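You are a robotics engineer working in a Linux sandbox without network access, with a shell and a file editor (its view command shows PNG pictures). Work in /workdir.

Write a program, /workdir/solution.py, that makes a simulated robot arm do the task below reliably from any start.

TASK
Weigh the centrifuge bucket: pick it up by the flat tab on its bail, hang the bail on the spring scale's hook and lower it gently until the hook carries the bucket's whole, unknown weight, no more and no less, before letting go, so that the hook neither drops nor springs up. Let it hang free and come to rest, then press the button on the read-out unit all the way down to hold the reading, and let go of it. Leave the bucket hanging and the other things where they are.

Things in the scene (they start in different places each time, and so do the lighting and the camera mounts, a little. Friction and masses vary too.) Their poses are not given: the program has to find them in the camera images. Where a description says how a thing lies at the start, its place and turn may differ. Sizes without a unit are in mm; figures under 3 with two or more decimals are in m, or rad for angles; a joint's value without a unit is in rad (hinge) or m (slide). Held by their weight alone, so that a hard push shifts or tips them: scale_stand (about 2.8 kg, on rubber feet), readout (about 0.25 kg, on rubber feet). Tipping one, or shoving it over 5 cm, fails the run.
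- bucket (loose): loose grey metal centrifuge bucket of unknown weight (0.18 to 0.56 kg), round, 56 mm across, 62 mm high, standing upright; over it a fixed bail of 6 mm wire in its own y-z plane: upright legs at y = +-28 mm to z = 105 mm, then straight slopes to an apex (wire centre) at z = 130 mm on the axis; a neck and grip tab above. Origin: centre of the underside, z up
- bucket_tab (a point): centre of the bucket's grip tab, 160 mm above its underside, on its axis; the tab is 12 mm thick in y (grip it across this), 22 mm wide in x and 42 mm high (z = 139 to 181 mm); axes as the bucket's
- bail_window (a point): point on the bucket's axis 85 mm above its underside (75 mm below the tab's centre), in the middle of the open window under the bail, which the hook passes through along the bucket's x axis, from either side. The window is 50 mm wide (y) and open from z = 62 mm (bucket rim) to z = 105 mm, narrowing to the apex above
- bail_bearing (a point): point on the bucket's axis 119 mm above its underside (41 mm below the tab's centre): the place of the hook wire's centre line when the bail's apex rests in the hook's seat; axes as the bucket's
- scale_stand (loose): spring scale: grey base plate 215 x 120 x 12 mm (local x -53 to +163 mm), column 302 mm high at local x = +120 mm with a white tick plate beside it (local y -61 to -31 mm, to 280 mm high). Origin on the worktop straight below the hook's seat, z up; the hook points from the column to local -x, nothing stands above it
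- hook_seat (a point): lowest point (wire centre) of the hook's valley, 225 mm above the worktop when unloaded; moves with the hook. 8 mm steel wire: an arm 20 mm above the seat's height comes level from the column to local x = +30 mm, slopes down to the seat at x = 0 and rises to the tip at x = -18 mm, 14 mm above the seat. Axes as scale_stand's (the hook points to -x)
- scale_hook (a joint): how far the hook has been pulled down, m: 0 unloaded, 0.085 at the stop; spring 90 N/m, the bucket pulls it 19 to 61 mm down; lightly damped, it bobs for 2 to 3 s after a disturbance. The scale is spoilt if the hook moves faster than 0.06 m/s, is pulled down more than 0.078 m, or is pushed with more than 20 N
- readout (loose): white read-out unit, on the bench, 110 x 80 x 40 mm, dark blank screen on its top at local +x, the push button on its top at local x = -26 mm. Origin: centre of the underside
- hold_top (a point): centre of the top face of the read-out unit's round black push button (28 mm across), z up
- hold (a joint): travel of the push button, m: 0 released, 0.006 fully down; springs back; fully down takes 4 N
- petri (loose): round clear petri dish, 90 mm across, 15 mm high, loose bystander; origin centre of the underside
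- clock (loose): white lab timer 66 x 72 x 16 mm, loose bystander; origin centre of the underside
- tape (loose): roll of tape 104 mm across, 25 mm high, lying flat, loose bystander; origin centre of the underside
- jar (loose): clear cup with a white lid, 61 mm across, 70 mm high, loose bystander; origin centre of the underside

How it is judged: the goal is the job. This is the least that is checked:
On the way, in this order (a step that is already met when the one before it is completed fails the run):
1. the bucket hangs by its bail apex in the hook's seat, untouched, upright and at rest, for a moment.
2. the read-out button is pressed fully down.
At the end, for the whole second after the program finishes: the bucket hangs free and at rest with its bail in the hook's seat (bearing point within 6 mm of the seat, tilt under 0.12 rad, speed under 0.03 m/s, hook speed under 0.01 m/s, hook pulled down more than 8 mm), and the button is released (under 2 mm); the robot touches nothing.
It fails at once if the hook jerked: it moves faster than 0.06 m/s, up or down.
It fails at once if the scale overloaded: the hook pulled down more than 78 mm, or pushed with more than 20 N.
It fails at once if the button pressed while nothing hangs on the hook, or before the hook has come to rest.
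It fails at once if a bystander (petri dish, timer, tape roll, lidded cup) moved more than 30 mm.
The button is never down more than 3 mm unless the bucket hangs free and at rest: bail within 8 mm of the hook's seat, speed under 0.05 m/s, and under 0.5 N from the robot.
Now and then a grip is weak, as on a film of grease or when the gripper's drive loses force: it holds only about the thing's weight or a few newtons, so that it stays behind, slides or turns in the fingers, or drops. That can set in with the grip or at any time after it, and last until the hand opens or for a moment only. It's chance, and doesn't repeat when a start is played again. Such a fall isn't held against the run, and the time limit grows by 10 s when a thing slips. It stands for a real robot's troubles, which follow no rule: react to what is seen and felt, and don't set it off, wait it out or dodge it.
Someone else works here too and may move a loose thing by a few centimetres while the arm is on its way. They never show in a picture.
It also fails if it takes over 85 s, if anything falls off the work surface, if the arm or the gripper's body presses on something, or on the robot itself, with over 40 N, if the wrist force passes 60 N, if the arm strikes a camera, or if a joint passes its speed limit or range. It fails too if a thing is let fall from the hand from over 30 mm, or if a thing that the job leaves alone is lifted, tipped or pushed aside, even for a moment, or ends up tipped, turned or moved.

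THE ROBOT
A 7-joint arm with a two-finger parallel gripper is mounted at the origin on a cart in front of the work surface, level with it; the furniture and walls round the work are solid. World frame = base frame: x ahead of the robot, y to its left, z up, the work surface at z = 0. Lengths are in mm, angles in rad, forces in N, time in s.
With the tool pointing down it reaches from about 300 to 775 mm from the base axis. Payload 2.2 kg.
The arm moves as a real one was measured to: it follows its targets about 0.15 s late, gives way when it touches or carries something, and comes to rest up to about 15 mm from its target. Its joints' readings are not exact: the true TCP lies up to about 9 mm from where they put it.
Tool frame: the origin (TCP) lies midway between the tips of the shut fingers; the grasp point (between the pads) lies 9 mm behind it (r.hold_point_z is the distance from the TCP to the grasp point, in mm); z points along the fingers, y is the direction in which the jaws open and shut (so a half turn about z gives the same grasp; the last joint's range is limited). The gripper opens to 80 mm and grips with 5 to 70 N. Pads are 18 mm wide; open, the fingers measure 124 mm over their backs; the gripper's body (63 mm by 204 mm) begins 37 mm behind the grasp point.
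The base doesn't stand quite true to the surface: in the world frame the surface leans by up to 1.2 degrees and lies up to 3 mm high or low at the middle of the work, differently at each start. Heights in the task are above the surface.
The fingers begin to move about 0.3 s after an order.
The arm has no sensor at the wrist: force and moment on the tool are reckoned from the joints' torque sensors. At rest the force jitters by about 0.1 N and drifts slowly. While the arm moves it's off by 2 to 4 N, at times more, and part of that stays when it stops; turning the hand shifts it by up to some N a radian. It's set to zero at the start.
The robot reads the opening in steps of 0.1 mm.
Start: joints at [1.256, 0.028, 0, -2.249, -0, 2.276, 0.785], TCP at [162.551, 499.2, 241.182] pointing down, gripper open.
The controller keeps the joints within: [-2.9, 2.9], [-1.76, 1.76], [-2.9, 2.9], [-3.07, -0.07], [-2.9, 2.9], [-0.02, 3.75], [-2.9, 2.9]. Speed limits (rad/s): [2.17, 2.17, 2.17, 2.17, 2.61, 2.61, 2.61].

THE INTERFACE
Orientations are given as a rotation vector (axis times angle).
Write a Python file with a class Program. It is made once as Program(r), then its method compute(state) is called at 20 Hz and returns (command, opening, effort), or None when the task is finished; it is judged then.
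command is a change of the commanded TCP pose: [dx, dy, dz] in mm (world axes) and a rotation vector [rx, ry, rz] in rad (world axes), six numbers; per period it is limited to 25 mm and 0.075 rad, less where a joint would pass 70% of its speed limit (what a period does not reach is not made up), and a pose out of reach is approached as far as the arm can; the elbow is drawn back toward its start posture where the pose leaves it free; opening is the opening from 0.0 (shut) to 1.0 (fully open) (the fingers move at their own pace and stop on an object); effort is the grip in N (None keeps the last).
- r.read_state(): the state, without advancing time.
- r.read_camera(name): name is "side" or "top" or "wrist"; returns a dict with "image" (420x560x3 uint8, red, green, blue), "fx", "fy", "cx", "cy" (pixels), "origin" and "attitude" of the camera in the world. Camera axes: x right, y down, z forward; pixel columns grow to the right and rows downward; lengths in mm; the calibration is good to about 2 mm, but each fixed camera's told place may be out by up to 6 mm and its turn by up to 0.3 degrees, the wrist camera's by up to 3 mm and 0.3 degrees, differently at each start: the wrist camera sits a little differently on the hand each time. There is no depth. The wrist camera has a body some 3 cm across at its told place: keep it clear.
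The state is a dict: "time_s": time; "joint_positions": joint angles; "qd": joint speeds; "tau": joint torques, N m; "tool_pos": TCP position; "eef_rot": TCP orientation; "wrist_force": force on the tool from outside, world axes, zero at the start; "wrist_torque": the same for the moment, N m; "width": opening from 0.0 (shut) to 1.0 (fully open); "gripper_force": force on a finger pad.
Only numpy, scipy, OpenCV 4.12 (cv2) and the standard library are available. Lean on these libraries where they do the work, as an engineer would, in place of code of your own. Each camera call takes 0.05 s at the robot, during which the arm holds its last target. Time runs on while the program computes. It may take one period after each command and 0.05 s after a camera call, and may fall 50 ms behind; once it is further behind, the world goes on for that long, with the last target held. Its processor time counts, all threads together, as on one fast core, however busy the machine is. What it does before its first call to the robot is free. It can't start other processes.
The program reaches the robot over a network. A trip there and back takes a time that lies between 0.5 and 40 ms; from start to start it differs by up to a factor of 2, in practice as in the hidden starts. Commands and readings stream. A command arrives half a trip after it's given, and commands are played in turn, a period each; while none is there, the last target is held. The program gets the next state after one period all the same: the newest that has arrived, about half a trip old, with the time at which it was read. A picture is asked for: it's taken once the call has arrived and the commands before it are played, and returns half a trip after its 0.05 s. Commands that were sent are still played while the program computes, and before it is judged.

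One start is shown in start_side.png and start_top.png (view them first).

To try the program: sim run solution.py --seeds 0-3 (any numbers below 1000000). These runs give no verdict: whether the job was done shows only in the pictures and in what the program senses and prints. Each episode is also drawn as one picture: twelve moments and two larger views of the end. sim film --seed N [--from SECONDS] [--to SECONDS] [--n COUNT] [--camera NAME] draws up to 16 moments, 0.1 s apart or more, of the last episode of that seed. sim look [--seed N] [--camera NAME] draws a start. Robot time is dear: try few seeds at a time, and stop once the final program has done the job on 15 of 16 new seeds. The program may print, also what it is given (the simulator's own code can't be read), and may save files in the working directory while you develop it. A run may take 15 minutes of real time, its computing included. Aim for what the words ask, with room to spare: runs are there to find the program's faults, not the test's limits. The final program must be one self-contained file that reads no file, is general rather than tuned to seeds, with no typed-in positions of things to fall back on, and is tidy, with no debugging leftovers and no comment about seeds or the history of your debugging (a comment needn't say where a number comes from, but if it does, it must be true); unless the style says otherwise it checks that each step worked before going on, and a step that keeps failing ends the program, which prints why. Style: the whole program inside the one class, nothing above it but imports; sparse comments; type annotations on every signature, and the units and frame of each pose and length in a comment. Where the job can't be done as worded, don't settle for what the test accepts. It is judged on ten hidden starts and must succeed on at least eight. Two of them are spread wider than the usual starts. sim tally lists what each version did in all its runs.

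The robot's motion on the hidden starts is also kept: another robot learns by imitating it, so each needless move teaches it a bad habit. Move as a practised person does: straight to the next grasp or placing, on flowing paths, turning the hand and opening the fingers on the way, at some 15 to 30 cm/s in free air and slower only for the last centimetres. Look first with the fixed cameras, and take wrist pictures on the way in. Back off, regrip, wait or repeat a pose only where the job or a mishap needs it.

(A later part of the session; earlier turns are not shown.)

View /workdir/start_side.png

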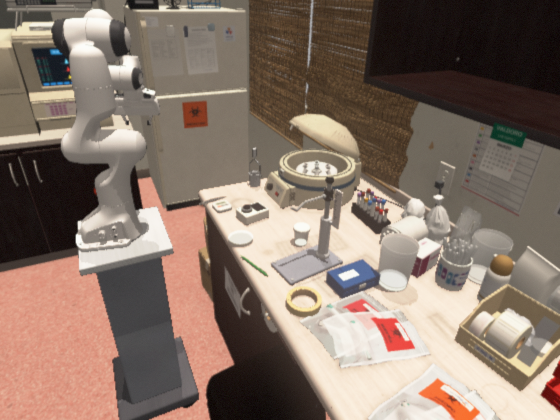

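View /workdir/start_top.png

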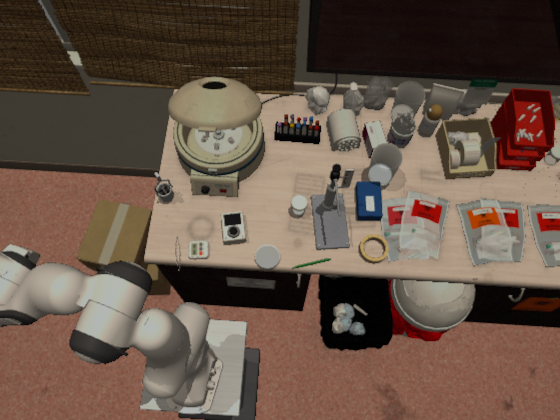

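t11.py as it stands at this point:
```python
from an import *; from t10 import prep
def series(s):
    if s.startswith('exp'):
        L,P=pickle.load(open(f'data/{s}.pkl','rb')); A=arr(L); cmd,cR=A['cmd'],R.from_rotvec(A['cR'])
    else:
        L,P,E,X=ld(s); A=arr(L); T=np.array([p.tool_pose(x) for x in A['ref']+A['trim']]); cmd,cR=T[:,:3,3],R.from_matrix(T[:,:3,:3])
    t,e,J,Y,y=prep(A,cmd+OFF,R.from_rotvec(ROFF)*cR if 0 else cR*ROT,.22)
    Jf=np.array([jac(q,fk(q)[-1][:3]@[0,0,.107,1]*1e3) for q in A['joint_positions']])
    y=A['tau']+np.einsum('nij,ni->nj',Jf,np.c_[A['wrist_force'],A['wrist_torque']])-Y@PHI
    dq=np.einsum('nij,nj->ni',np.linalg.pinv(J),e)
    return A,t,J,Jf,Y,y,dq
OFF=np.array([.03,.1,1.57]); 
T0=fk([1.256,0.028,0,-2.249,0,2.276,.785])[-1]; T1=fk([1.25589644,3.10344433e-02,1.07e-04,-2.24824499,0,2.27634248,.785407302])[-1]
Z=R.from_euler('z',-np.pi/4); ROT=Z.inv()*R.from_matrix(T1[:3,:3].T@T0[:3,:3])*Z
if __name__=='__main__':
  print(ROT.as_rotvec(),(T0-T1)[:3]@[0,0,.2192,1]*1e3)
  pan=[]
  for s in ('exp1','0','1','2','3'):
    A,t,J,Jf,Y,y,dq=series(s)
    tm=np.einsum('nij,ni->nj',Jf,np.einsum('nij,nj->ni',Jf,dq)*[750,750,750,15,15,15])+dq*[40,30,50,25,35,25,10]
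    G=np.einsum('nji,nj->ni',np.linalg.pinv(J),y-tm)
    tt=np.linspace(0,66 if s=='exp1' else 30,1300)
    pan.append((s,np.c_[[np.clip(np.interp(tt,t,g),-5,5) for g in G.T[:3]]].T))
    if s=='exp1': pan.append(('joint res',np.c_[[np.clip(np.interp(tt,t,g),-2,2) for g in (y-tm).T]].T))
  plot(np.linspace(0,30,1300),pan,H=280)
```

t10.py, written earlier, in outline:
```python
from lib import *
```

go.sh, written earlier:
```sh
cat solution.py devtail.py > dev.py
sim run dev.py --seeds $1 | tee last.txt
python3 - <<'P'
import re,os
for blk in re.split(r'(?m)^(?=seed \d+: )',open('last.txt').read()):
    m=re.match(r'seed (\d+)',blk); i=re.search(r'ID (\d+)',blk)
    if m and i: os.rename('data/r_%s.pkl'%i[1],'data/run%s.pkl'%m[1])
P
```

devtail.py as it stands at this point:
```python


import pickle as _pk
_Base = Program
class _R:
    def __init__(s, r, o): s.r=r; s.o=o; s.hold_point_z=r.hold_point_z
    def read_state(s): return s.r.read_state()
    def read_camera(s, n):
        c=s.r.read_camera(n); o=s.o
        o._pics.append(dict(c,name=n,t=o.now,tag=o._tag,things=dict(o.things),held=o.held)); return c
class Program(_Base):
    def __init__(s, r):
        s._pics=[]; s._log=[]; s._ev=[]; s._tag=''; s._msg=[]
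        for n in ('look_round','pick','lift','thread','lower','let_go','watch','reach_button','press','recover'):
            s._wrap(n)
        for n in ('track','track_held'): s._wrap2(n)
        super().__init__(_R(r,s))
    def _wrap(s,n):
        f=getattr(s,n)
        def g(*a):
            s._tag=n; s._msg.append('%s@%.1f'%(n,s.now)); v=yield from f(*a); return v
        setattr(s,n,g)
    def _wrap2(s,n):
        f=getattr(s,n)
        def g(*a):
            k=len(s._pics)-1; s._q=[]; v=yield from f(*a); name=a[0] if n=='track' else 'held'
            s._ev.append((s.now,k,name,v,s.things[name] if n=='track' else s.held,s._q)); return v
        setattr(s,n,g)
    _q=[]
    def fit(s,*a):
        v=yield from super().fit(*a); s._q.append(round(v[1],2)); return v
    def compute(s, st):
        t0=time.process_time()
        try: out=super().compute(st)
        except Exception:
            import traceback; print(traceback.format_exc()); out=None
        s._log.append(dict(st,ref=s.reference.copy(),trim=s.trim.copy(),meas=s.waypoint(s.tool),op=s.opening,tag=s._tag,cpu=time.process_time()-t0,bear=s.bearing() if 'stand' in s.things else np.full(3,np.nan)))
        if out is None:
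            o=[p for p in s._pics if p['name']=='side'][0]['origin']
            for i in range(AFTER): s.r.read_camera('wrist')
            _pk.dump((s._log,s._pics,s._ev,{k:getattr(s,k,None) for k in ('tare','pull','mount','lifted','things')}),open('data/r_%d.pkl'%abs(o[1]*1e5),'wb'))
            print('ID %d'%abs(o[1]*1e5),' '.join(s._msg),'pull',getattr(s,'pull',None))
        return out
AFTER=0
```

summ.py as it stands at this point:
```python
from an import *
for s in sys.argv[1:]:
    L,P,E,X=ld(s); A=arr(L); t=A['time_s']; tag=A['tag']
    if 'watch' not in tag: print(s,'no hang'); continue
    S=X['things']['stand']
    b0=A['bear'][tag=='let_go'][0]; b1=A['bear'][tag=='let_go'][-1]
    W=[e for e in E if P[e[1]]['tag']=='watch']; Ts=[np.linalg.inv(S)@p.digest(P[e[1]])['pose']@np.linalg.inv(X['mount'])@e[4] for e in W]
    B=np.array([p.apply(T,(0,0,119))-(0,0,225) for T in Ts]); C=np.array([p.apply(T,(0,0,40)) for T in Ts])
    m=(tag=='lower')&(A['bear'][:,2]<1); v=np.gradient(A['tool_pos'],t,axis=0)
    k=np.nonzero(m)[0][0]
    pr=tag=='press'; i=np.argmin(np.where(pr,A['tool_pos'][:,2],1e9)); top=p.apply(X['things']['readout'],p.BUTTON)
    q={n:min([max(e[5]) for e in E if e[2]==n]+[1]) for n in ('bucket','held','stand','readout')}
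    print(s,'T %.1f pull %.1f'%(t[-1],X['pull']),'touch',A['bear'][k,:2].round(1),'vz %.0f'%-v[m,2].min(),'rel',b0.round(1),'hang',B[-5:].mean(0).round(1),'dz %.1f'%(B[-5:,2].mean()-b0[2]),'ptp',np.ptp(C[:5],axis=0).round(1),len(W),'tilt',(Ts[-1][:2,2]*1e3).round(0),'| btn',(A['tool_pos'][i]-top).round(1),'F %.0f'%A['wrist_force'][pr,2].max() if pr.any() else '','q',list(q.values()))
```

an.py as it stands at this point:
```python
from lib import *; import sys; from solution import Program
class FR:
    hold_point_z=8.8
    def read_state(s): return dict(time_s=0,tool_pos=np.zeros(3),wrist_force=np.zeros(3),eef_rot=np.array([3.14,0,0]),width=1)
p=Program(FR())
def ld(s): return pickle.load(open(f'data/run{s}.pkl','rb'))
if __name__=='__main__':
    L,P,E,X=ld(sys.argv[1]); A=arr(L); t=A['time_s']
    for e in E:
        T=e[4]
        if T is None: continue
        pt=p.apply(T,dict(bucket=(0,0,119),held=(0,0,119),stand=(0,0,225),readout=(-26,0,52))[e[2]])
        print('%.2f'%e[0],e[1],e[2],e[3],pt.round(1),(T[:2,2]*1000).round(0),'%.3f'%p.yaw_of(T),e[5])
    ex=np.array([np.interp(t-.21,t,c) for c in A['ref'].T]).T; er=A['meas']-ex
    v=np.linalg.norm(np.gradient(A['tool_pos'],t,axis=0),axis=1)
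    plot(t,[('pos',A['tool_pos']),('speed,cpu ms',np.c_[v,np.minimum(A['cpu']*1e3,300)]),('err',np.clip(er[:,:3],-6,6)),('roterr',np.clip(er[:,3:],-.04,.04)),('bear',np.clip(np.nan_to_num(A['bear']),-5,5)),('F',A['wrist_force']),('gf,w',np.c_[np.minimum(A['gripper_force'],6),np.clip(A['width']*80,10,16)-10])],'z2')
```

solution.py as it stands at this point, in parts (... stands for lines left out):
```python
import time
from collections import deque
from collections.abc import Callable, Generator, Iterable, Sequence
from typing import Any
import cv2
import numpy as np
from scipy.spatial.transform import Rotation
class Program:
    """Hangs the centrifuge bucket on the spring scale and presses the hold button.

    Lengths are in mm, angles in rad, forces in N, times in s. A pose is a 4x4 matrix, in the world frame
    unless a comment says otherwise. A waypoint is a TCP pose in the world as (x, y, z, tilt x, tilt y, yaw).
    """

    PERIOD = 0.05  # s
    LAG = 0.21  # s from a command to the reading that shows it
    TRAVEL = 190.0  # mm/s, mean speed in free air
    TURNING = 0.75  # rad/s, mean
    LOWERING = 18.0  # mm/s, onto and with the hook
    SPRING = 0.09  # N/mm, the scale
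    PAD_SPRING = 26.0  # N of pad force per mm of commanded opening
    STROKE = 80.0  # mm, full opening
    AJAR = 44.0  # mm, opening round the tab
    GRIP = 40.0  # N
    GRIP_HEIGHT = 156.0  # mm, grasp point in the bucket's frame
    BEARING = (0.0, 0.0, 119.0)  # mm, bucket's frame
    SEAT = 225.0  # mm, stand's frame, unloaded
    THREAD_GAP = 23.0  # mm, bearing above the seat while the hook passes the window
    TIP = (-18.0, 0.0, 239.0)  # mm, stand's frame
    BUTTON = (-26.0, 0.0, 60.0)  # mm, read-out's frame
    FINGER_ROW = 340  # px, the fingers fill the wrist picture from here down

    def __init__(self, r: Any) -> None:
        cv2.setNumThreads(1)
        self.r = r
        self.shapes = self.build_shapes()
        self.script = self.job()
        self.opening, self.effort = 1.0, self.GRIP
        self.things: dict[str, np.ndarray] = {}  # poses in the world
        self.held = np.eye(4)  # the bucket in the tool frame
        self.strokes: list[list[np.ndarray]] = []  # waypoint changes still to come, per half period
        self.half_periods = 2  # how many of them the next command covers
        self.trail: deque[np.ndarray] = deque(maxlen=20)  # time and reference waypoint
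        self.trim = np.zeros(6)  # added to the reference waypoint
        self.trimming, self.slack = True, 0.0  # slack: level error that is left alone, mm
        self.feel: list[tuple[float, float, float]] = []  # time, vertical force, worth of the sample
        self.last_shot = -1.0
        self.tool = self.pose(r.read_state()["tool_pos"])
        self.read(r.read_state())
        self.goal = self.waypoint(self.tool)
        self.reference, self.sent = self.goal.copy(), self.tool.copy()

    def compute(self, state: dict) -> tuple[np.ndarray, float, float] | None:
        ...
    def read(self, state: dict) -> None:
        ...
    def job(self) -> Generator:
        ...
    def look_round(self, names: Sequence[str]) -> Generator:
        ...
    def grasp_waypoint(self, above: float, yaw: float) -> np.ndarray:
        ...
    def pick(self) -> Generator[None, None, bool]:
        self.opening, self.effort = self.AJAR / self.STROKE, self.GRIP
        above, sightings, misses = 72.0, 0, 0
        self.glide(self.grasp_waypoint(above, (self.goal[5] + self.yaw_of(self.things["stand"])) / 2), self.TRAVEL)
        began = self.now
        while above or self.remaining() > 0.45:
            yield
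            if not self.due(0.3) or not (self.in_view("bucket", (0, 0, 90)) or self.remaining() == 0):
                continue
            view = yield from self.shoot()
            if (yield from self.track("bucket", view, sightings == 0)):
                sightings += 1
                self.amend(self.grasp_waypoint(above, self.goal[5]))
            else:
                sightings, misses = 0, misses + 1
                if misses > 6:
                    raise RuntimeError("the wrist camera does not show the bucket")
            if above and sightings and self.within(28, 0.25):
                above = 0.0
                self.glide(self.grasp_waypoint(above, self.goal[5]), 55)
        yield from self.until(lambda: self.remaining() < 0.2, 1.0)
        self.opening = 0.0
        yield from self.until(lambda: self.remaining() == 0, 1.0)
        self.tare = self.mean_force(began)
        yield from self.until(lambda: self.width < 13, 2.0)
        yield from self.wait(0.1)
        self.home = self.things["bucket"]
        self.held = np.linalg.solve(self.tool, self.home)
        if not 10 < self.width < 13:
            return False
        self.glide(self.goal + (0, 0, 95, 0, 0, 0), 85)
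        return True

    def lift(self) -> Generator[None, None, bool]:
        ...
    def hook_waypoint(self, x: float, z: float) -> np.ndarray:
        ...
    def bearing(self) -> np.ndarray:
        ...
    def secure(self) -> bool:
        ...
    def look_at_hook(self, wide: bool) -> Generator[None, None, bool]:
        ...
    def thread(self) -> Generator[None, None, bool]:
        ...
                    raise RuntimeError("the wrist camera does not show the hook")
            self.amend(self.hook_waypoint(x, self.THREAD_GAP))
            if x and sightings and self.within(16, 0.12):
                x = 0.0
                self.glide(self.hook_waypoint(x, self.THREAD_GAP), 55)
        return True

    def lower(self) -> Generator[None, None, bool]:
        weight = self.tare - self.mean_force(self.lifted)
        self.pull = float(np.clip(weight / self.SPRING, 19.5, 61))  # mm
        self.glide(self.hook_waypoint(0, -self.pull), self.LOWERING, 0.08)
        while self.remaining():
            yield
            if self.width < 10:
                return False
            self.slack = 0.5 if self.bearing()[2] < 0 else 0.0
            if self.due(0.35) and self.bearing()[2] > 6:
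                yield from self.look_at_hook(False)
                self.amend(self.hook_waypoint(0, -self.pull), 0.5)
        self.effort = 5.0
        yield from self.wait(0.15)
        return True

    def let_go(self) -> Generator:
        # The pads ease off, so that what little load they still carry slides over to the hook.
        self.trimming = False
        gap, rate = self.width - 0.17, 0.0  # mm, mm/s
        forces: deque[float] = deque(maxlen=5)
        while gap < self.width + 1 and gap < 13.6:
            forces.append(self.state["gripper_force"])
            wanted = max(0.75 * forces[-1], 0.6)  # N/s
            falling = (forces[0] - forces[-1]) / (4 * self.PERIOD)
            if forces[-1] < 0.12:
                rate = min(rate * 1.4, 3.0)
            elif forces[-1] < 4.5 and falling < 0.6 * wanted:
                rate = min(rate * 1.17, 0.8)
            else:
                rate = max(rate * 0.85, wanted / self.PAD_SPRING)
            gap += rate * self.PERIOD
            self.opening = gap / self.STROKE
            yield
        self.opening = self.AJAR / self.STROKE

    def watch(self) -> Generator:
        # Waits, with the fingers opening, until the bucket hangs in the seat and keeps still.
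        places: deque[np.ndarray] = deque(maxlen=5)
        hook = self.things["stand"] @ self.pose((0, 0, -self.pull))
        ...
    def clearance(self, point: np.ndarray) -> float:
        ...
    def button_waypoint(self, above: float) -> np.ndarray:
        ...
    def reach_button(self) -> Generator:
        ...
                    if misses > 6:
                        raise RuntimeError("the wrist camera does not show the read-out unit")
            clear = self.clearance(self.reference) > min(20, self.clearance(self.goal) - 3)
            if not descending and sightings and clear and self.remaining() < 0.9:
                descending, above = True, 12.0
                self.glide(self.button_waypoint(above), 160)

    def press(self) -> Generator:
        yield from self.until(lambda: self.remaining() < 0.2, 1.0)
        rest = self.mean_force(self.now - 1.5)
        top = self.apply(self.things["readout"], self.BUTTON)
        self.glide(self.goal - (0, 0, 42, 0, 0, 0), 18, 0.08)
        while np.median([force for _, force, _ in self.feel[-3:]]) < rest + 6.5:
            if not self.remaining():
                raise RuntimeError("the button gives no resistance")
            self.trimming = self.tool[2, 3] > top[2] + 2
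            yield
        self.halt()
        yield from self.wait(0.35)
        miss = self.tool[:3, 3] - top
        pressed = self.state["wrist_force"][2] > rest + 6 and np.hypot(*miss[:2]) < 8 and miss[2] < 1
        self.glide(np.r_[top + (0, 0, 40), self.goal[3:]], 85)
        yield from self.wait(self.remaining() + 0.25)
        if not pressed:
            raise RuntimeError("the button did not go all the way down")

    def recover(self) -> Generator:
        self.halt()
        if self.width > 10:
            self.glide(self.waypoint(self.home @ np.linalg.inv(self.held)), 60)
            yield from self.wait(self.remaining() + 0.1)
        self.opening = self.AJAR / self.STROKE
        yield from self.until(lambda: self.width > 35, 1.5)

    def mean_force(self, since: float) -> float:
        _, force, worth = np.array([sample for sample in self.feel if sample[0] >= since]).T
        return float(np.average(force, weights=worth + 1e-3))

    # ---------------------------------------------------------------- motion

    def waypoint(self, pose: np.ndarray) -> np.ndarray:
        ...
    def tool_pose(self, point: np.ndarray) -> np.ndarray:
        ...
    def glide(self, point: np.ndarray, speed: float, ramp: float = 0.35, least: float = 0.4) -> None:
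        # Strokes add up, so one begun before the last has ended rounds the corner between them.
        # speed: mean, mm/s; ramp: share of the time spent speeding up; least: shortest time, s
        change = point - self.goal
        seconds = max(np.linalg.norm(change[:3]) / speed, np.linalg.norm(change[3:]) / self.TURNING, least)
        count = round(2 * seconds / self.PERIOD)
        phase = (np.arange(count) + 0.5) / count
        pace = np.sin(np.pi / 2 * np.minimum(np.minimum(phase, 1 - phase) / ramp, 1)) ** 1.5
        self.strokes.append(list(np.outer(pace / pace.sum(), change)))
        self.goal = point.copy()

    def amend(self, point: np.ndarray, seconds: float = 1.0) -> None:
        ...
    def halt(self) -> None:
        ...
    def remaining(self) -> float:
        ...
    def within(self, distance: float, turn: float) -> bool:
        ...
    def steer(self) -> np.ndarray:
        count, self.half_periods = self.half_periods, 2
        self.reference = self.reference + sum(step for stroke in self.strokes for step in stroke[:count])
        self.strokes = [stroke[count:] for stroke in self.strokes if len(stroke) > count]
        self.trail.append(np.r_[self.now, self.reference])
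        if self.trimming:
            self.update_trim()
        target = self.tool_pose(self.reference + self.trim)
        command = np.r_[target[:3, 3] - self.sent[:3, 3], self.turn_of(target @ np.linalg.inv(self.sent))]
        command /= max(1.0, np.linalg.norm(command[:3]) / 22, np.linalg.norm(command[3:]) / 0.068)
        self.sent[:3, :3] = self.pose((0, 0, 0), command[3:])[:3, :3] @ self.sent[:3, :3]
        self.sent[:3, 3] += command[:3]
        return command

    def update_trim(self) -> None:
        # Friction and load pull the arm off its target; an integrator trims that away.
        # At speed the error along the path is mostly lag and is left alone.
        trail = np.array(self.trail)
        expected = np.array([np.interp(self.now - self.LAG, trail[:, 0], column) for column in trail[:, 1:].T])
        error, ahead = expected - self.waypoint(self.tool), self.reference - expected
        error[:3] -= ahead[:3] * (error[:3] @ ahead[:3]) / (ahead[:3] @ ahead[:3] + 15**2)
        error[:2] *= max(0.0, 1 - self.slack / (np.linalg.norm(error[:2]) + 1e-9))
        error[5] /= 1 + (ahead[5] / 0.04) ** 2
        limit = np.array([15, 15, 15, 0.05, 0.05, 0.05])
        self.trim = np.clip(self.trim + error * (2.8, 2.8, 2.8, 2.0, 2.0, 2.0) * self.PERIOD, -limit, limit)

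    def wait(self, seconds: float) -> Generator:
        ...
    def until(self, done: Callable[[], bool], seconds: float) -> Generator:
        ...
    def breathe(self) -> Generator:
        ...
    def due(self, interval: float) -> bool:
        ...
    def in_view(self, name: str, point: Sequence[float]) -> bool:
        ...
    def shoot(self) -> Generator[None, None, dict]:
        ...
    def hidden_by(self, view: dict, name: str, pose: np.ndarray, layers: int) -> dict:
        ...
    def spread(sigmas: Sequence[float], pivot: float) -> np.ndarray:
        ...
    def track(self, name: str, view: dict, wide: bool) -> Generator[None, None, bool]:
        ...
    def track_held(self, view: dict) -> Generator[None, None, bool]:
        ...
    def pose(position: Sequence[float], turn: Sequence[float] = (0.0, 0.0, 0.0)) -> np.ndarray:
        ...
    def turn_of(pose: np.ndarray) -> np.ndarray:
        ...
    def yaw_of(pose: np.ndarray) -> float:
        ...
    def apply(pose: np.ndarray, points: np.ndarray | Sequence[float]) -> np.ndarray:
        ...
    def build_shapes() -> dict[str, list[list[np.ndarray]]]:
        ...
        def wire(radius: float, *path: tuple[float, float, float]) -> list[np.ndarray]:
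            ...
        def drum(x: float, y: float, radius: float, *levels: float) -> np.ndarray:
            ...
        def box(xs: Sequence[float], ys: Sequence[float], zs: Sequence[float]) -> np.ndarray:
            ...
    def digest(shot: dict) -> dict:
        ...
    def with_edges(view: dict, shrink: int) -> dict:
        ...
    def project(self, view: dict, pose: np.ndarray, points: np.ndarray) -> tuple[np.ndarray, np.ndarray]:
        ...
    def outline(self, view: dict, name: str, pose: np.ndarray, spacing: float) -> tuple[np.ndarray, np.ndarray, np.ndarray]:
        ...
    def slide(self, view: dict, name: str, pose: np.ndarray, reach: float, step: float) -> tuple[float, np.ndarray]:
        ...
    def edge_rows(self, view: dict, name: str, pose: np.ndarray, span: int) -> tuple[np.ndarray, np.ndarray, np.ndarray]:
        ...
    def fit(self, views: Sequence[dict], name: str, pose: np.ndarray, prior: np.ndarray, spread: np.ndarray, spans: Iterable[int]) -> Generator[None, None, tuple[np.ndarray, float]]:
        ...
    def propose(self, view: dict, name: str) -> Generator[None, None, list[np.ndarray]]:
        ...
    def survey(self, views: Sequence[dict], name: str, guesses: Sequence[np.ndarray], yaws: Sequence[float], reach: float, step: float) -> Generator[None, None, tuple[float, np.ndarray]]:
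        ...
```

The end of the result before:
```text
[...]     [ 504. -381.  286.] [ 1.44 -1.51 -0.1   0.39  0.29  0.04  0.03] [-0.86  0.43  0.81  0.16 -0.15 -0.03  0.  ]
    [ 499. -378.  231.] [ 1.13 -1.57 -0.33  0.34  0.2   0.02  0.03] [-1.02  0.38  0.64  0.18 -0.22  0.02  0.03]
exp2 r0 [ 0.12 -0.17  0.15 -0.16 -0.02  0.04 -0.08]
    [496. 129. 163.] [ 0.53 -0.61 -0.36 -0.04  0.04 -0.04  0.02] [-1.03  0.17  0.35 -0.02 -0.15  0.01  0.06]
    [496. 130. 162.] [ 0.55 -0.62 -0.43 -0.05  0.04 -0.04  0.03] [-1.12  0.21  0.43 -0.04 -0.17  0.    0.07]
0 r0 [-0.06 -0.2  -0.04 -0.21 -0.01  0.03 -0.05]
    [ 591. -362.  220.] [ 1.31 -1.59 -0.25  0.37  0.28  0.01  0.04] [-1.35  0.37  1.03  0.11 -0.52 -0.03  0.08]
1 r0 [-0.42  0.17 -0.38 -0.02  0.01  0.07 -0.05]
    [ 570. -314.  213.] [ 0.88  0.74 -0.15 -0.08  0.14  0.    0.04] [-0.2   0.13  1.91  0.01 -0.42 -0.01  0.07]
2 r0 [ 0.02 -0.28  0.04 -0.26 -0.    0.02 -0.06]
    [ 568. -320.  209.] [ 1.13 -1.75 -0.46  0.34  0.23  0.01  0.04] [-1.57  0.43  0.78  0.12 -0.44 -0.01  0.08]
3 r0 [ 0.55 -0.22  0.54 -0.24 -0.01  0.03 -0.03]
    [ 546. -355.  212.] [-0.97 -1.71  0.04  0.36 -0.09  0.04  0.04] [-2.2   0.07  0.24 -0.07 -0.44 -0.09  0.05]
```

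```bash
cd /workdir; cat > t13.py <<'E'
from t11 import *
import t10
from scipy.signal import lfilter
Kq=np.array([40,30,50,25,35,25,10.]); Dq=np.array([4,6,5,5,3,2,1.])
def G(s,lag,kd=1,cache={}):
    if s not in cache:
        if s.startswith('exp'):
            L,P=pickle.load(open(f'data/{s}.pkl','rb')); A=arr(L); cmd,cR=A['cmd'],R.from_rotvec(A['cR'])
        else:
            L,P,E,X=ld(s); A=arr(L); A['now']=A['time_s'].copy(); T=np.array([p.tool_pose(x) for x in A['ref']+A['trim']]); cmd,cR=T[:,:3,3],R.from_matrix(T[:,:3,:3])
        cache[s]=(A,cmd,cR,series(s))
    A,cmd,cR,(_,t,J,Jf,Y,y,_)=cache[s]
    # a command logged at step i is sent one period before the next state
    ts=np.r_[t[1:]-.05,t[-1]]
    C=np.c_[cmd+OFF,(cR*ROT).as_quat()]; C[:,3:]*=np.sign(C[:,3:4]); 
    Cd=np.array([np.interp(t-lag,ts,c) for c in C.T]).T
    e=np.c_[(Cd[:,:3]-A['tool_pos'])/1e3,(R.from_quat(Cd[:,3:])*R.from_rotvec(A['eef_rot']).inv()).as_rotvec()]
    dq=np.einsum('nij,nj->ni',np.linalg.pinv(J),e); v=A['qd']*kd
    tm=np.einsum('nij,ni->nj',Jf,np.einsum('nij,nj->ni',Jf,dq)*[750,750,750,15,15,15]-np.einsum('nij,nj->ni',Jf,v)*[37,37,37,2,2,2])+dq*Kq-v*Dq
    return A,t,np.array([np.linalg.solve(np.c_[j.T,Kq*np.linalg.svd(j)[2][-1]],r)[:3] for j,r in zip(J,y-tm)])
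if __name__=='__main__':
  pan=[]
  for s in ('exp1','0','1','2','3'):
    res=[]
    for kd in (.5,.75,1,1.25):
      for lag in np.arange(.04,.22,.01):
        A,t,g=G(s,lag,kd); m=(t>1)&(t<66) if s=='exp1' else np.isin(A['tag'],['reach_button'])|((t>1)&(t<4.3)); res.append((np.abs(g[m]-np.median(g[m],0)).mean(),kd,lag))
    b=min(res); print(s,b,min(r for r in res if r[1]==1),np.round(np.sort(np.diff(t))[-8:-1],3)); A,t,g=G(s,b[2],b[1])
    tt=np.linspace(0,66 if s=='exp1' else 30,1300); pan.append((s,np.c_[[np.clip(np.interp(tt,t,x),-5,5) for x in g.T]].T))
  plot(np.linspace(0,30,1300),pan,H=280)
E
python3 t13.py
```

View /workdir/pics/z.png

```text
exp1 (np.float64(0.13576510922615495), 1, np.float64(0.14)) (np.float64(0.13576510922615495), 1, np.float64(0.14)) [0.108 0.117 0.117 0.117 0.117 0.117 0.242]
0 (np.float64(0.7331239017579438), 1.25, np.float64(0.13000000000000003)) (np.float64(0.7866821948417206), 1, np.float64(0.14)) [0.117 0.117 0.117 0.117 0.117 0.117 0.192]
1 (np.float64(0.7520119480398354), 1, np.float64(0.14)) (np.float64(0.7520119480398354), 1, np.float64(0.14)) [0.125 0.125 0.125 0.125 0.125 0.125 0.192]
2 (np.float64(0.7799787222081026), 1, np.float64(0.14)) (np.float64(0.7799787222081026), 1, np.float64(0.14)) [0.125 0.125 0.125 0.125 0.192 0.2   0.2  ]
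3 (np.float64(0.7083030847434988), 1, np.float64(0.14)) (np.float64(0.7083030847434988), 1, np.float64(0.14)) [0.125 0.125 0.125 0.2   0.2   0.2   0.208]
```

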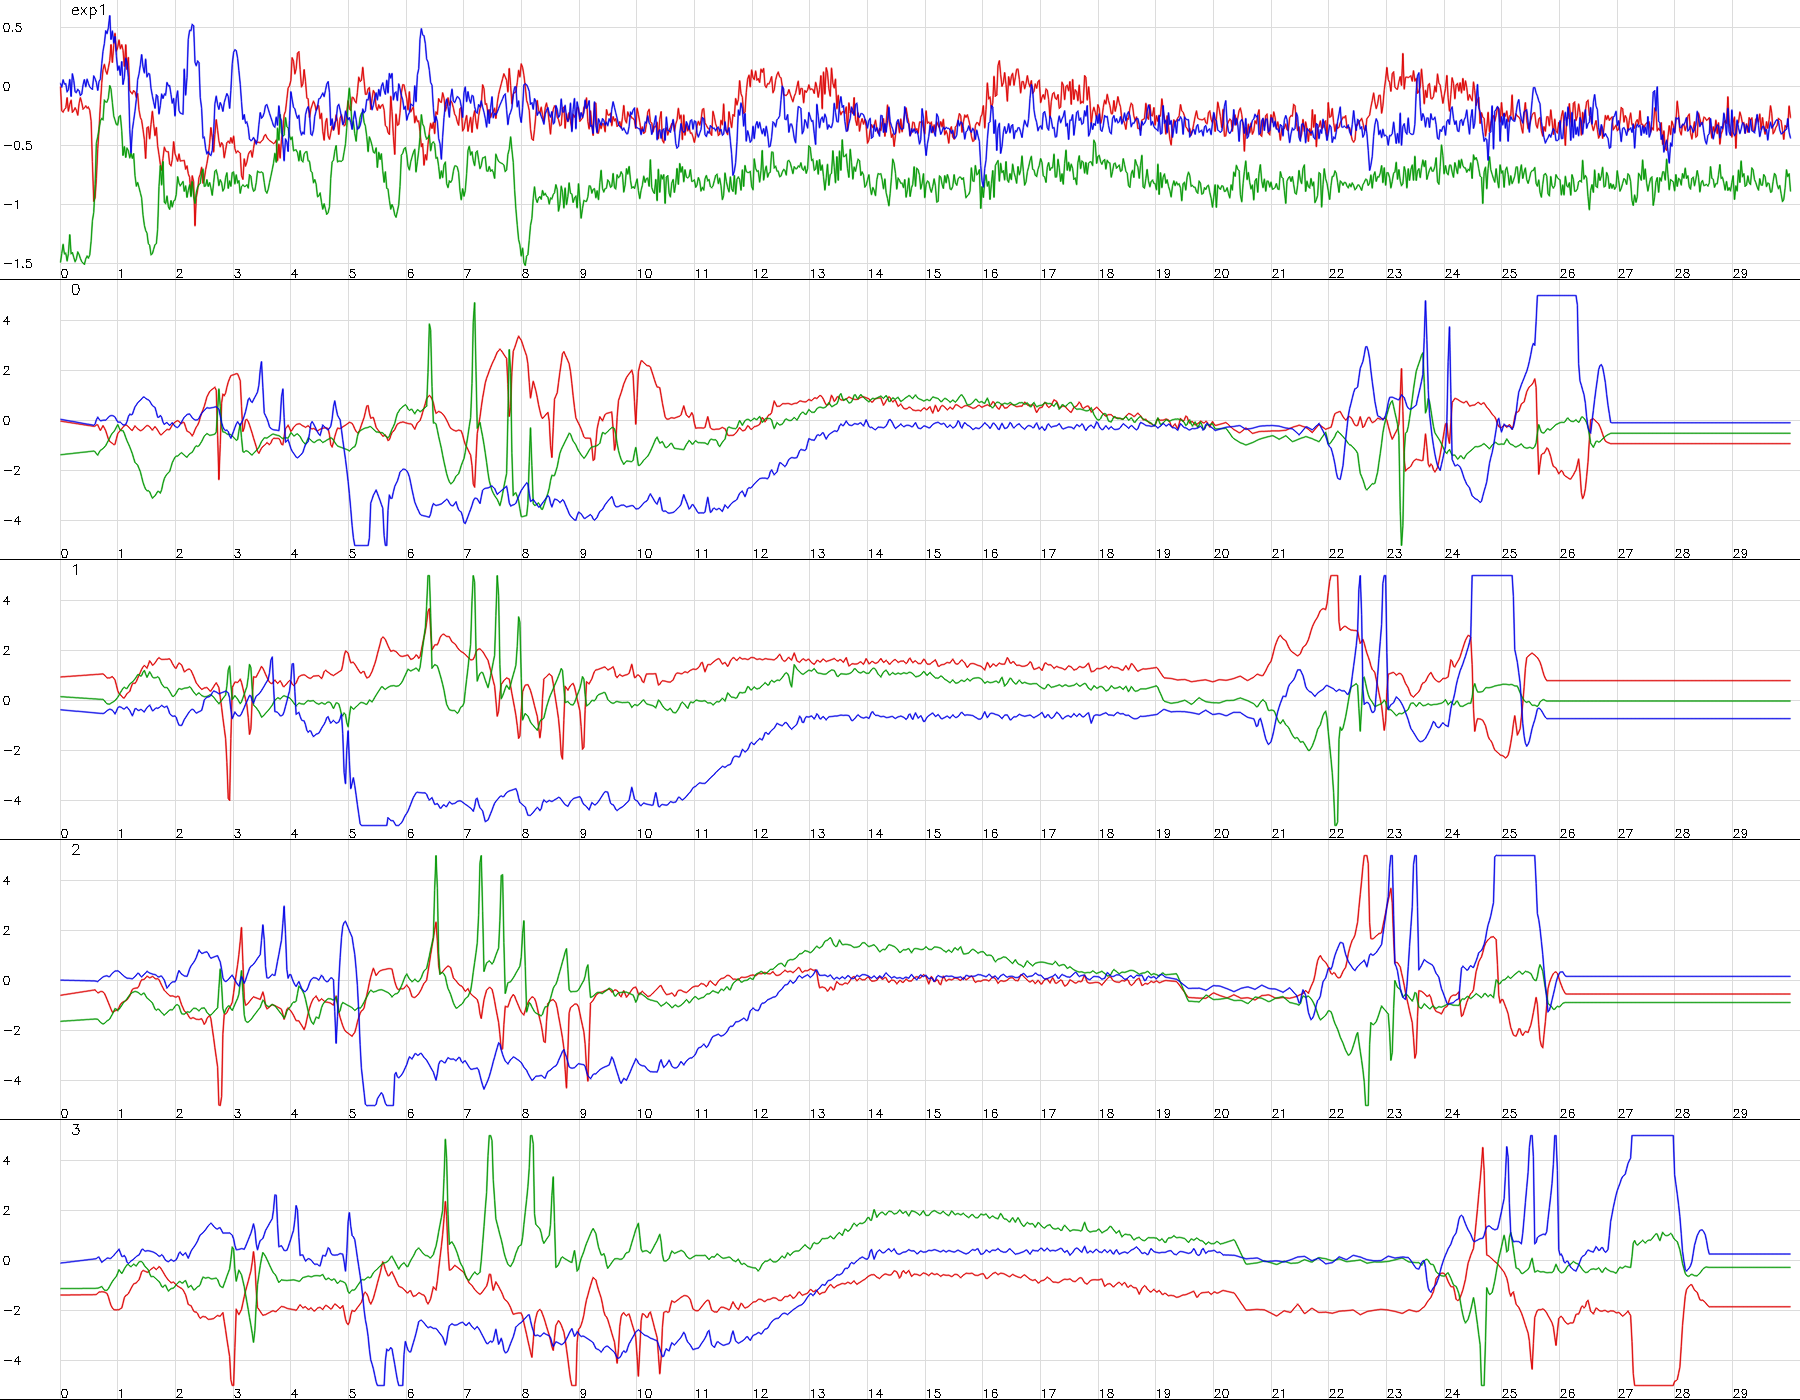

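```bash
cd /workdir; python3 - <<'E'
s=open('solution.py').read()
def rep(a,b,n=1):
    global s
    assert s.count(a)>=1,a
    s=s.replace(a,b)
def fn(name,new):
    global s
    import re
    a=s.index('    def %s('%name); m=re.search(r'\n\n    (def |@|# -----)',s[a:]); s=s[:a]+new.strip('\n')+s[a+m.start():]
rep('''    LAG = 0.21  # s from a command to the reading that shows it
''','''    DELAY = 0.14  # s from a command until the joints' drives act on it
    LAG = 0.21  # s from a command until the arm is there
    START_SAG = 1.57  # mm that the TCP hangs below its target at the start
''')
rep('GRIP_HEIGHT = 156.0','GRIP_HEIGHT = 158.0'); rep('(-26.0, 0.0, 60.0)','(-26.0, 0.0, 64.0)')
rep('''    FINGER_ROW = 340  # px, the fingers fill the wrist picture from here down
''','''    FINGER_ROW = 340  # px, the fingers fill the wrist picture from here down

    # Per link: modified DH a, d (m) and alpha (rad); mass (kg) and its centre (m, link frame). The last includes the hand.
    LINKS = np.array([
        (0, 0.333, 0, 4.9707, 0.0039, 0.0021, -0.0476),
        (0, 0, -np.pi / 2, 0.6469, -0.0031, -0.0287, 0.0035),
        (0, 0.316, np.pi / 2, 3.2286, 0.0275, 0.0393, -0.0665),
        (0.0825, 0, np.pi / 2, 3.5879, -0.0532, 0.1044, 0.0275),
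        (-0.0825, 0.384, -np.pi / 2, 1.2259, -0.0120, 0.0411, -0.0384),
        (0, 0, np.pi / 2, 1.6666, 0.0601, -0.0141, -0.0105),
        (0.088, 0, np.pi / 2, 1.4955, 0.0016, 0.0015, 0.0999),
    ])
    FLANGE = 0.107  # m along the last joint's axis
    # The arm follows its target like springs and dampers on the joints and on the flange (SI units).
    JOINT_SPRINGS, JOINT_DAMPERS = np.array([40, 30, 50, 25, 35, 25, 10]), np.array([4, 6, 5, 5, 3, 2, 1])
    FLANGE_SPRINGS, FLANGE_DAMPERS = np.array([750, 750, 750, 15, 15, 15]), np.array([37, 37, 37, 2, 2, 2])
''')
rep('''  # time and reference waypoint
''','''  # time, reference waypoint, commanded waypoint
''')
rep('''        self.trimming, self.slack = True, 0.0  # slack: level error that is left alone, mm
''','''        self.trimming, self.slack = True, 0.0  # slack: sideways error that is left alone, mm
''')
rep('''        self.goal = self.waypoint(self.tool)
        self.reference, self.sent = self.goal.copy(), self.tool.copy()
''','''        self.goal = np.r_[self.tool[:3, 3] + (0, 0, self.START_SAG), 0, 0, self.yaw_of(self.tool)]
        self.reference, self.sent = self.goal.copy(), self.tool_pose(self.goal)
''')
rep('''        yield from self.until(lambda: self.remaining() < 0.2, 1.0)
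        self.opening = 0.0
        yield from self.until(lambda: self.remaining() == 0, 1.0)
        self.tare = self.mean_force(began)
        yield from self.until(lambda: self.width < 13, 2.0)
''','''        yield from self.until(lambda: self.remaining() < 0.1, 1.0)
        self.opening = 0.0
        self.wrist_tare = self.mean_force(began)
        loads, end = deque([self.load()], maxlen=6), self.now + 2
        while self.width > 22 and self.now < end:
            loads.append(self.load())
            yield
        self.tare = np.mean(loads, axis=0)
        yield from self.until(lambda: self.width < 13, 1.0)
''')
fn('lower','''
    def lower(self) -> Generator[None, None, bool]:
        # Lowers until the hand carries nothing, and gives way sideways so that the bail finds the seat.
        yield from self.until(lambda: self.remaining() < 0.25, 1.0)
        rough = (self.mean_force(self.lifted) - self.wrist_tare) / self.SPRING  # mm, from the noisy wrist force
        height, rest, speed = self.THREAD_GAP, rough, 0.0  # the bearing's set and balanced heights (mm), mm/s
        free, recent = deque([self.load()], maxlen=10), deque(maxlen=6)
        end = self.now + 12
        while len(recent) < recent.maxlen or abs(np.mean(recent)) > 0.06 or abs(speed) > 2:
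            if self.width < 10:
                return False
            if self.now > end:
                raise RuntimeError("the hook does not take the bucket's weight")
            load, z = self.load(), self.bearing()[2]
            if z > 3:
                free.append(load)
            elif z < -3:
                self.slack = 1.5
                self.trim[:2] += 1.5 * self.PERIOD * (load - np.mean(free, axis=0))[:2]
                recent.append(load[2] - self.tare[2])
            rest += 0.2 * (min(z, 0) + (load[2] - self.tare[2]) / self.SPRING - rest)
            rest = float(np.clip(np.clip(rest, rough - 16, rough + 16), -67, -14))
            speed += np.clip(np.clip(2.8 * (rest - height), -self.LOWERING, self.LOWERING) - speed, -4, 4)
            height += speed * self.PERIOD
            self.glide(self.hook_waypoint(0, height), np.inf, least=self.PERIOD)
            if height - rest < 8:
                self.effort = 5.0
            yield
        self.pull = -self.bearing()[2]  # mm
        return True
''')
fn('let_go','''
    def let_go(self) -> Generator:
        # The pads ease off, so that what little load they still carry slides over to the hook.
        self.trimming = False
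        gap, rate, eased = self.width - 0.11, 0.0, False  # mm, mm/s
        forces = deque([self.state["gripper_force"]], maxlen=5)
        while forces[-1] > 0.03:
            fall = max(0.9 * forces[-1], 0.7)  # N/s
            stalled = len(forces) == 5 and forces[0] < 4.5 and forces[0] - forces[-1] < 0.35 * fall * 4 * self.PERIOD
            eased = eased or stalled or forces[-1] < 0.2
            rate = min(rate * 1.2, 2.0) if eased else fall / self.PAD_SPRING
            gap += rate * self.PERIOD
            self.opening = gap / self.STROKE
            if gap > 24:
                raise RuntimeError("the bucket leans on a finger")
            yield
            forces.append(self.state["gripper_force"])
        self.opening = self.AJAR / self.STROKE
''')
fn('press','''
    def press(self) -> Generator:
        yield from self.until(lambda: self.remaining() < 0.2, 1.0)
        rest = self.mean_force(self.now - 1.5)
        top = self.apply(self.things["readout"], self.BUTTON)
        self.glide(self.goal - (0, 0, 40, 0, 0, 0), 16, 0.08)
        while np.median([force for _, force, _ in self.feel[-3:]]) < rest + 6:
            if not self.remaining():
                raise RuntimeError("the button gives no resistance")
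            self.trimming = self.tool[2, 3] > top[2] + 3
            yield
        self.halt()
        yield from self.wait(0.35)
        miss = self.tool[:3, 3] - top
        pressed = self.state["wrist_force"][2] > rest + 6 and np.hypot(*miss[:2]) < 9 and -12 < miss[2] < 0
        self.glide(np.r_[top + (0, 0, 36), self.goal[3:]], 85)
        yield from self.wait(self.remaining() + 0.25)
        if not pressed:
            raise RuntimeError("the button did not go all the way down")
''')
rep('''    def mean_force(self''','''    # ---------------------------------------------------------------- force

    def load(self) -> np.ndarray:
        # Force on the tool (N, world axes, up to a steady offset), good at low speed. Joint torques and wrist force
        # share their error, so their sum leaves the joints' friction; the arm's springs bear that and the load.
        state, frame, rows = self.state, np.eye(4), []
        for (a, d, alpha, _, *centre), angle in zip(self.LINKS, state["joint_positions"]):
            frame = frame @ self.pose((a, 0, 0), (alpha, 0, 0)) @ self.pose((0, 0, d), (0, 0, angle))
            rows.append((frame[:3, 3], frame[:3, 2], self.apply(frame, centre)))
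        origins, axes, centres = np.array(rows).transpose(1, 0, 2)
        levers = np.cross(axes[:, None], centres - origins[:, None])[..., 2]
        gravity = 9.81 * np.triu(levers) @ self.LINKS[:, 3]
        flange = origins[-1] + self.FLANGE * axes[-1]
        jacobian = np.c_[np.cross(axes, flange - origins), axes].T
        target = self.tool_pose(self.recall(self.DELAY)[6:])
        turn = self.turn_of(target @ np.linalg.inv(self.tool))
        stretch = np.r_[(target[:3, 3] - self.tool[:3, 3]) / 1000 + np.cross(turn, flange - self.tool[:3, 3] / 1000), turn]
        drive = jacobian.T @ (self.FLANGE_SPRINGS * stretch - self.FLANGE_DAMPERS * (jacobian @ state["qd"]))
        drive += self.JOINT_SPRINGS * (np.linalg.pinv(jacobian) @ stretch) - self.JOINT_DAMPERS * state["qd"]
        friction = state["tau"] + jacobian.T @ np.r_[state["wrist_force"], state["wrist_torque"]] - gravity
        elbow = self.JOINT_SPRINGS * np.linalg.svd(jacobian)[2][-1]  # its target is not known
        return np.linalg.solve(np.c_[jacobian.T, elbow], friction - drive)[:3]

    def mean_force(self''')
rep('''        self.trail.append(np.r_[self.now, self.reference])
        if self.trimming:''','''        if self.trimming and self.trail:''')
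rep('''        self.sent[:3, 3] += command[:3]
        return command
''','''        self.sent[:3, 3] += command[:3]
        self.trail.append(np.r_[self.now, self.reference, self.waypoint(self.sent)])
        return command

    def recall(self, ago: float) -> np.ndarray:
        times, *columns = np.array(self.trail).T
        return np.array([np.interp(self.now - ago, times, column) for column in columns])
''')
rep('''        trail = np.array(self.trail)
        expected = np.array([np.interp(self.now - self.LAG, trail[:, 0], column) for column in trail[:, 1:].T])
''','''        expected = self.recall(self.LAG)[:6]
''')
rep("np.linalg.norm(change[3:]) / self.TURNING, least)","np.linalg.norm(change[3:]) / self.TURNING, least)")
open('solution.py','w').write(s)
s=open('devtail.py').read()
s=s.replace("op=s.opening,","op=s.opening,load=s.load() if s.trail else np.zeros(3),")
open('devtail.py','w').write(s)
s=open('summ.py').read()
s=s.replace("'dz %.1f'%","'zero',(A['load'][tag=='watch'][-4:].mean(0)-X['tare']).round(2),'dz %.1f'%")
open('summ.py','w').write(s)
s=open('an.py').read()
s=s.replace("('F',A['wrist_force'])","('load',np.clip(A['load']-X['tare'],-6,6))")
open('an.py','w').write(s)
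E
bash go.sh 2-7 | grep -v drawn; python3 summ.py 2 3 4 5 6 7;  python3 an.py 2 >/dev/null
```

View /workdir/pics/z2.png

```text
seed 2: ran (24.95 s, 0.38 s of it while the program computed)
  peaks (forces smoothed over 0.04 s; joint_speed as a share of its limit): {'wrist_N': 14.32, 'joint_speed': 0.34}; upsets: ['bucket was moved 19 mm at 3.4 s']
  printed:
    ID 129445612 look_round@0.0 pick@0.0 lift@5.0 thread@5.8 lower@9.3 let_go@13.7 watch@17.9 reach_button@18.6 press@20.8 pull 38.483716756048125
seed 3: ran (25.74 s, 0.66 s of it while the program computed)
  peaks (forces smoothed over 0.04 s; joint_speed as a share of its limit): {'wrist_N': 12.02, 'joint_speed': 0.41}; upsets: ['bucket was moved 25 mm at 2.6 s']
  printed:
    ID 129042217 look_round@0.0 pick@0.0 lift@5.4 thread@6.3 lower@10.8 let_go@15.1 watch@18.4 reach_button@19.0 press@21.3 pull 38.99379810442184
seed 4: ran (23.92 s, 0.43 s of it while the program computed)
  peaks (forces smoothed over 0.04 s; joint_speed as a share of its limit): {'wrist_N': 11.17, 'joint_speed': 0.36}
  printed:
    ID 127420155 look_round@0.0 pick@0.0 lift@4.7 thread@5.5 lower@9.8 let_go@13.8 watch@16.9 reach_button@17.6 press@19.8 pull 29.590743961485373
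seed 5: ran (27.72 s, 0.35 s of it while the program computed)
  peaks (forces smoothed over 0.04 s; joint_speed as a share of its limit): {'wrist_N': 15.33, 'joint_speed': 0.42}
  printed:
    ID 130205755 look_round@0.0 pick@0.0 lift@6.2 thread@7.0 lower@10.8 let_go@15.8 watch@19.5 reach_button@20.1 press@23.6 pull 46.27412942313035
seed 6: ran (25.22 s, 0.42 s of it while the program computed)
  peaks (forces smoothed over 0.04 s; joint_speed as a share of its limit): {'wrist_N': 16.05, 'joint_speed': 0.41}
  printed:
    ID 129123973 look_round@0.0 pick@0.0 lift@6.1 thread@7.0 lower@11.2 let_go@13.9 watch@16.5 reach_button@17.3 press@20.8 pull 12.689205664768593
seed 7: ran (23.7 s, 0.33 s of it while the program computed)
  peaks (forces smoothed over 0.04 s; joint_speed as a share of its limit): {'wrist_N': 11.46, 'joint_speed': 0.48}
  printed:
    ID 131487901 look_round@0.0 pick@0.0 lift@5.5 thread@6.3 lower@9.0 let_go@13.2 watch@16.7 reach_button@17.3 press@19.5 pull 38.80183811563336
6 run
2 T 23.6 pull 38.5 touch [-1.4  1.4] vz 19 rel [  0.6   2.2 -38.5] hang [  0.7   2.6 -34.5] zero [ 0.27  0.03 -0.42] dz 4.0 ptp [0.1 0.3 0.5] 5 tilt [ 7. -5.] | btn [ 2.1 -0.4 -3.3] F 14 q [0.79, 0.79, 0.71, 0.75]
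3 T 24.4 pull 39.0 touch [-2.   1.2] vz 19 rel [ -0.5   1.6 -39. ] hang [ -2.3   1.7 -37.3] zero [ 0.19  0.55 -0.32] dz 1.7 ptp [0.2 0.1 0.9] 5 tilt [-11.  -1.] | btn [ 0.2 -0.2 -7.6] F 10 q [0.86, 0.66, 0.61, 0.85]
4 T 22.6 pull 29.6 touch [-1.4  1.1] vz 20 rel [  0.8   1.7 -29.6] hang [  0.7   1.6 -38.1] zero [-0.44 -0.12  0.65] dz -8.5 ptp [0.3 0.3 0.7] 5 tilt [ 4. -4.] | btn [-0.7 -0.3 -1.8] F 12 q [0.87, 0.84, 0.88, 0.64]
5 T 26.4 pull 46.3 touch [-0.9  1.4] vz 21 rel [  1.    1.7 -46.3] hang [  1.3   1.6 -47.6] zero [0.07 0.08 0.04] dz -1.3 ptp [0.1 0.5 0.4] 5 tilt [ 2. -3.] | btn [ 0.2 -1.  -2.6] F 15 q [0.79, 0.77, 0.79, 0.83]
6 T 23.9 pull 12.7 touch [-1.  1.] vz 18 rel [  0.7   1.  -12.7] hang [  0.9   0.7 -21.3] zero [-0.26  0.06  0.8 ] dz -8.6 ptp [0.9 0.4 1.8] 6 tilt [9. 1.] | btn [-0.4 -1.  -6.7] F 15 q [0.89, 0.88, 0.71, 0.7]
7 T 22.4 pull 38.8 touch [-0.6  0.5] vz 25 rel [  1.    1.8 -38.8] hang [  1.5   2.  -36.8] zero [ 0.31 -0.02 -0.18] dz 2.0 ptp [0.1 0.2 0.9] 5 tilt [10. -4.] | btn [ 1.7 -0.5 -5.5] F 12 q [0.82, 0.85, 0.79, 0.76]
```

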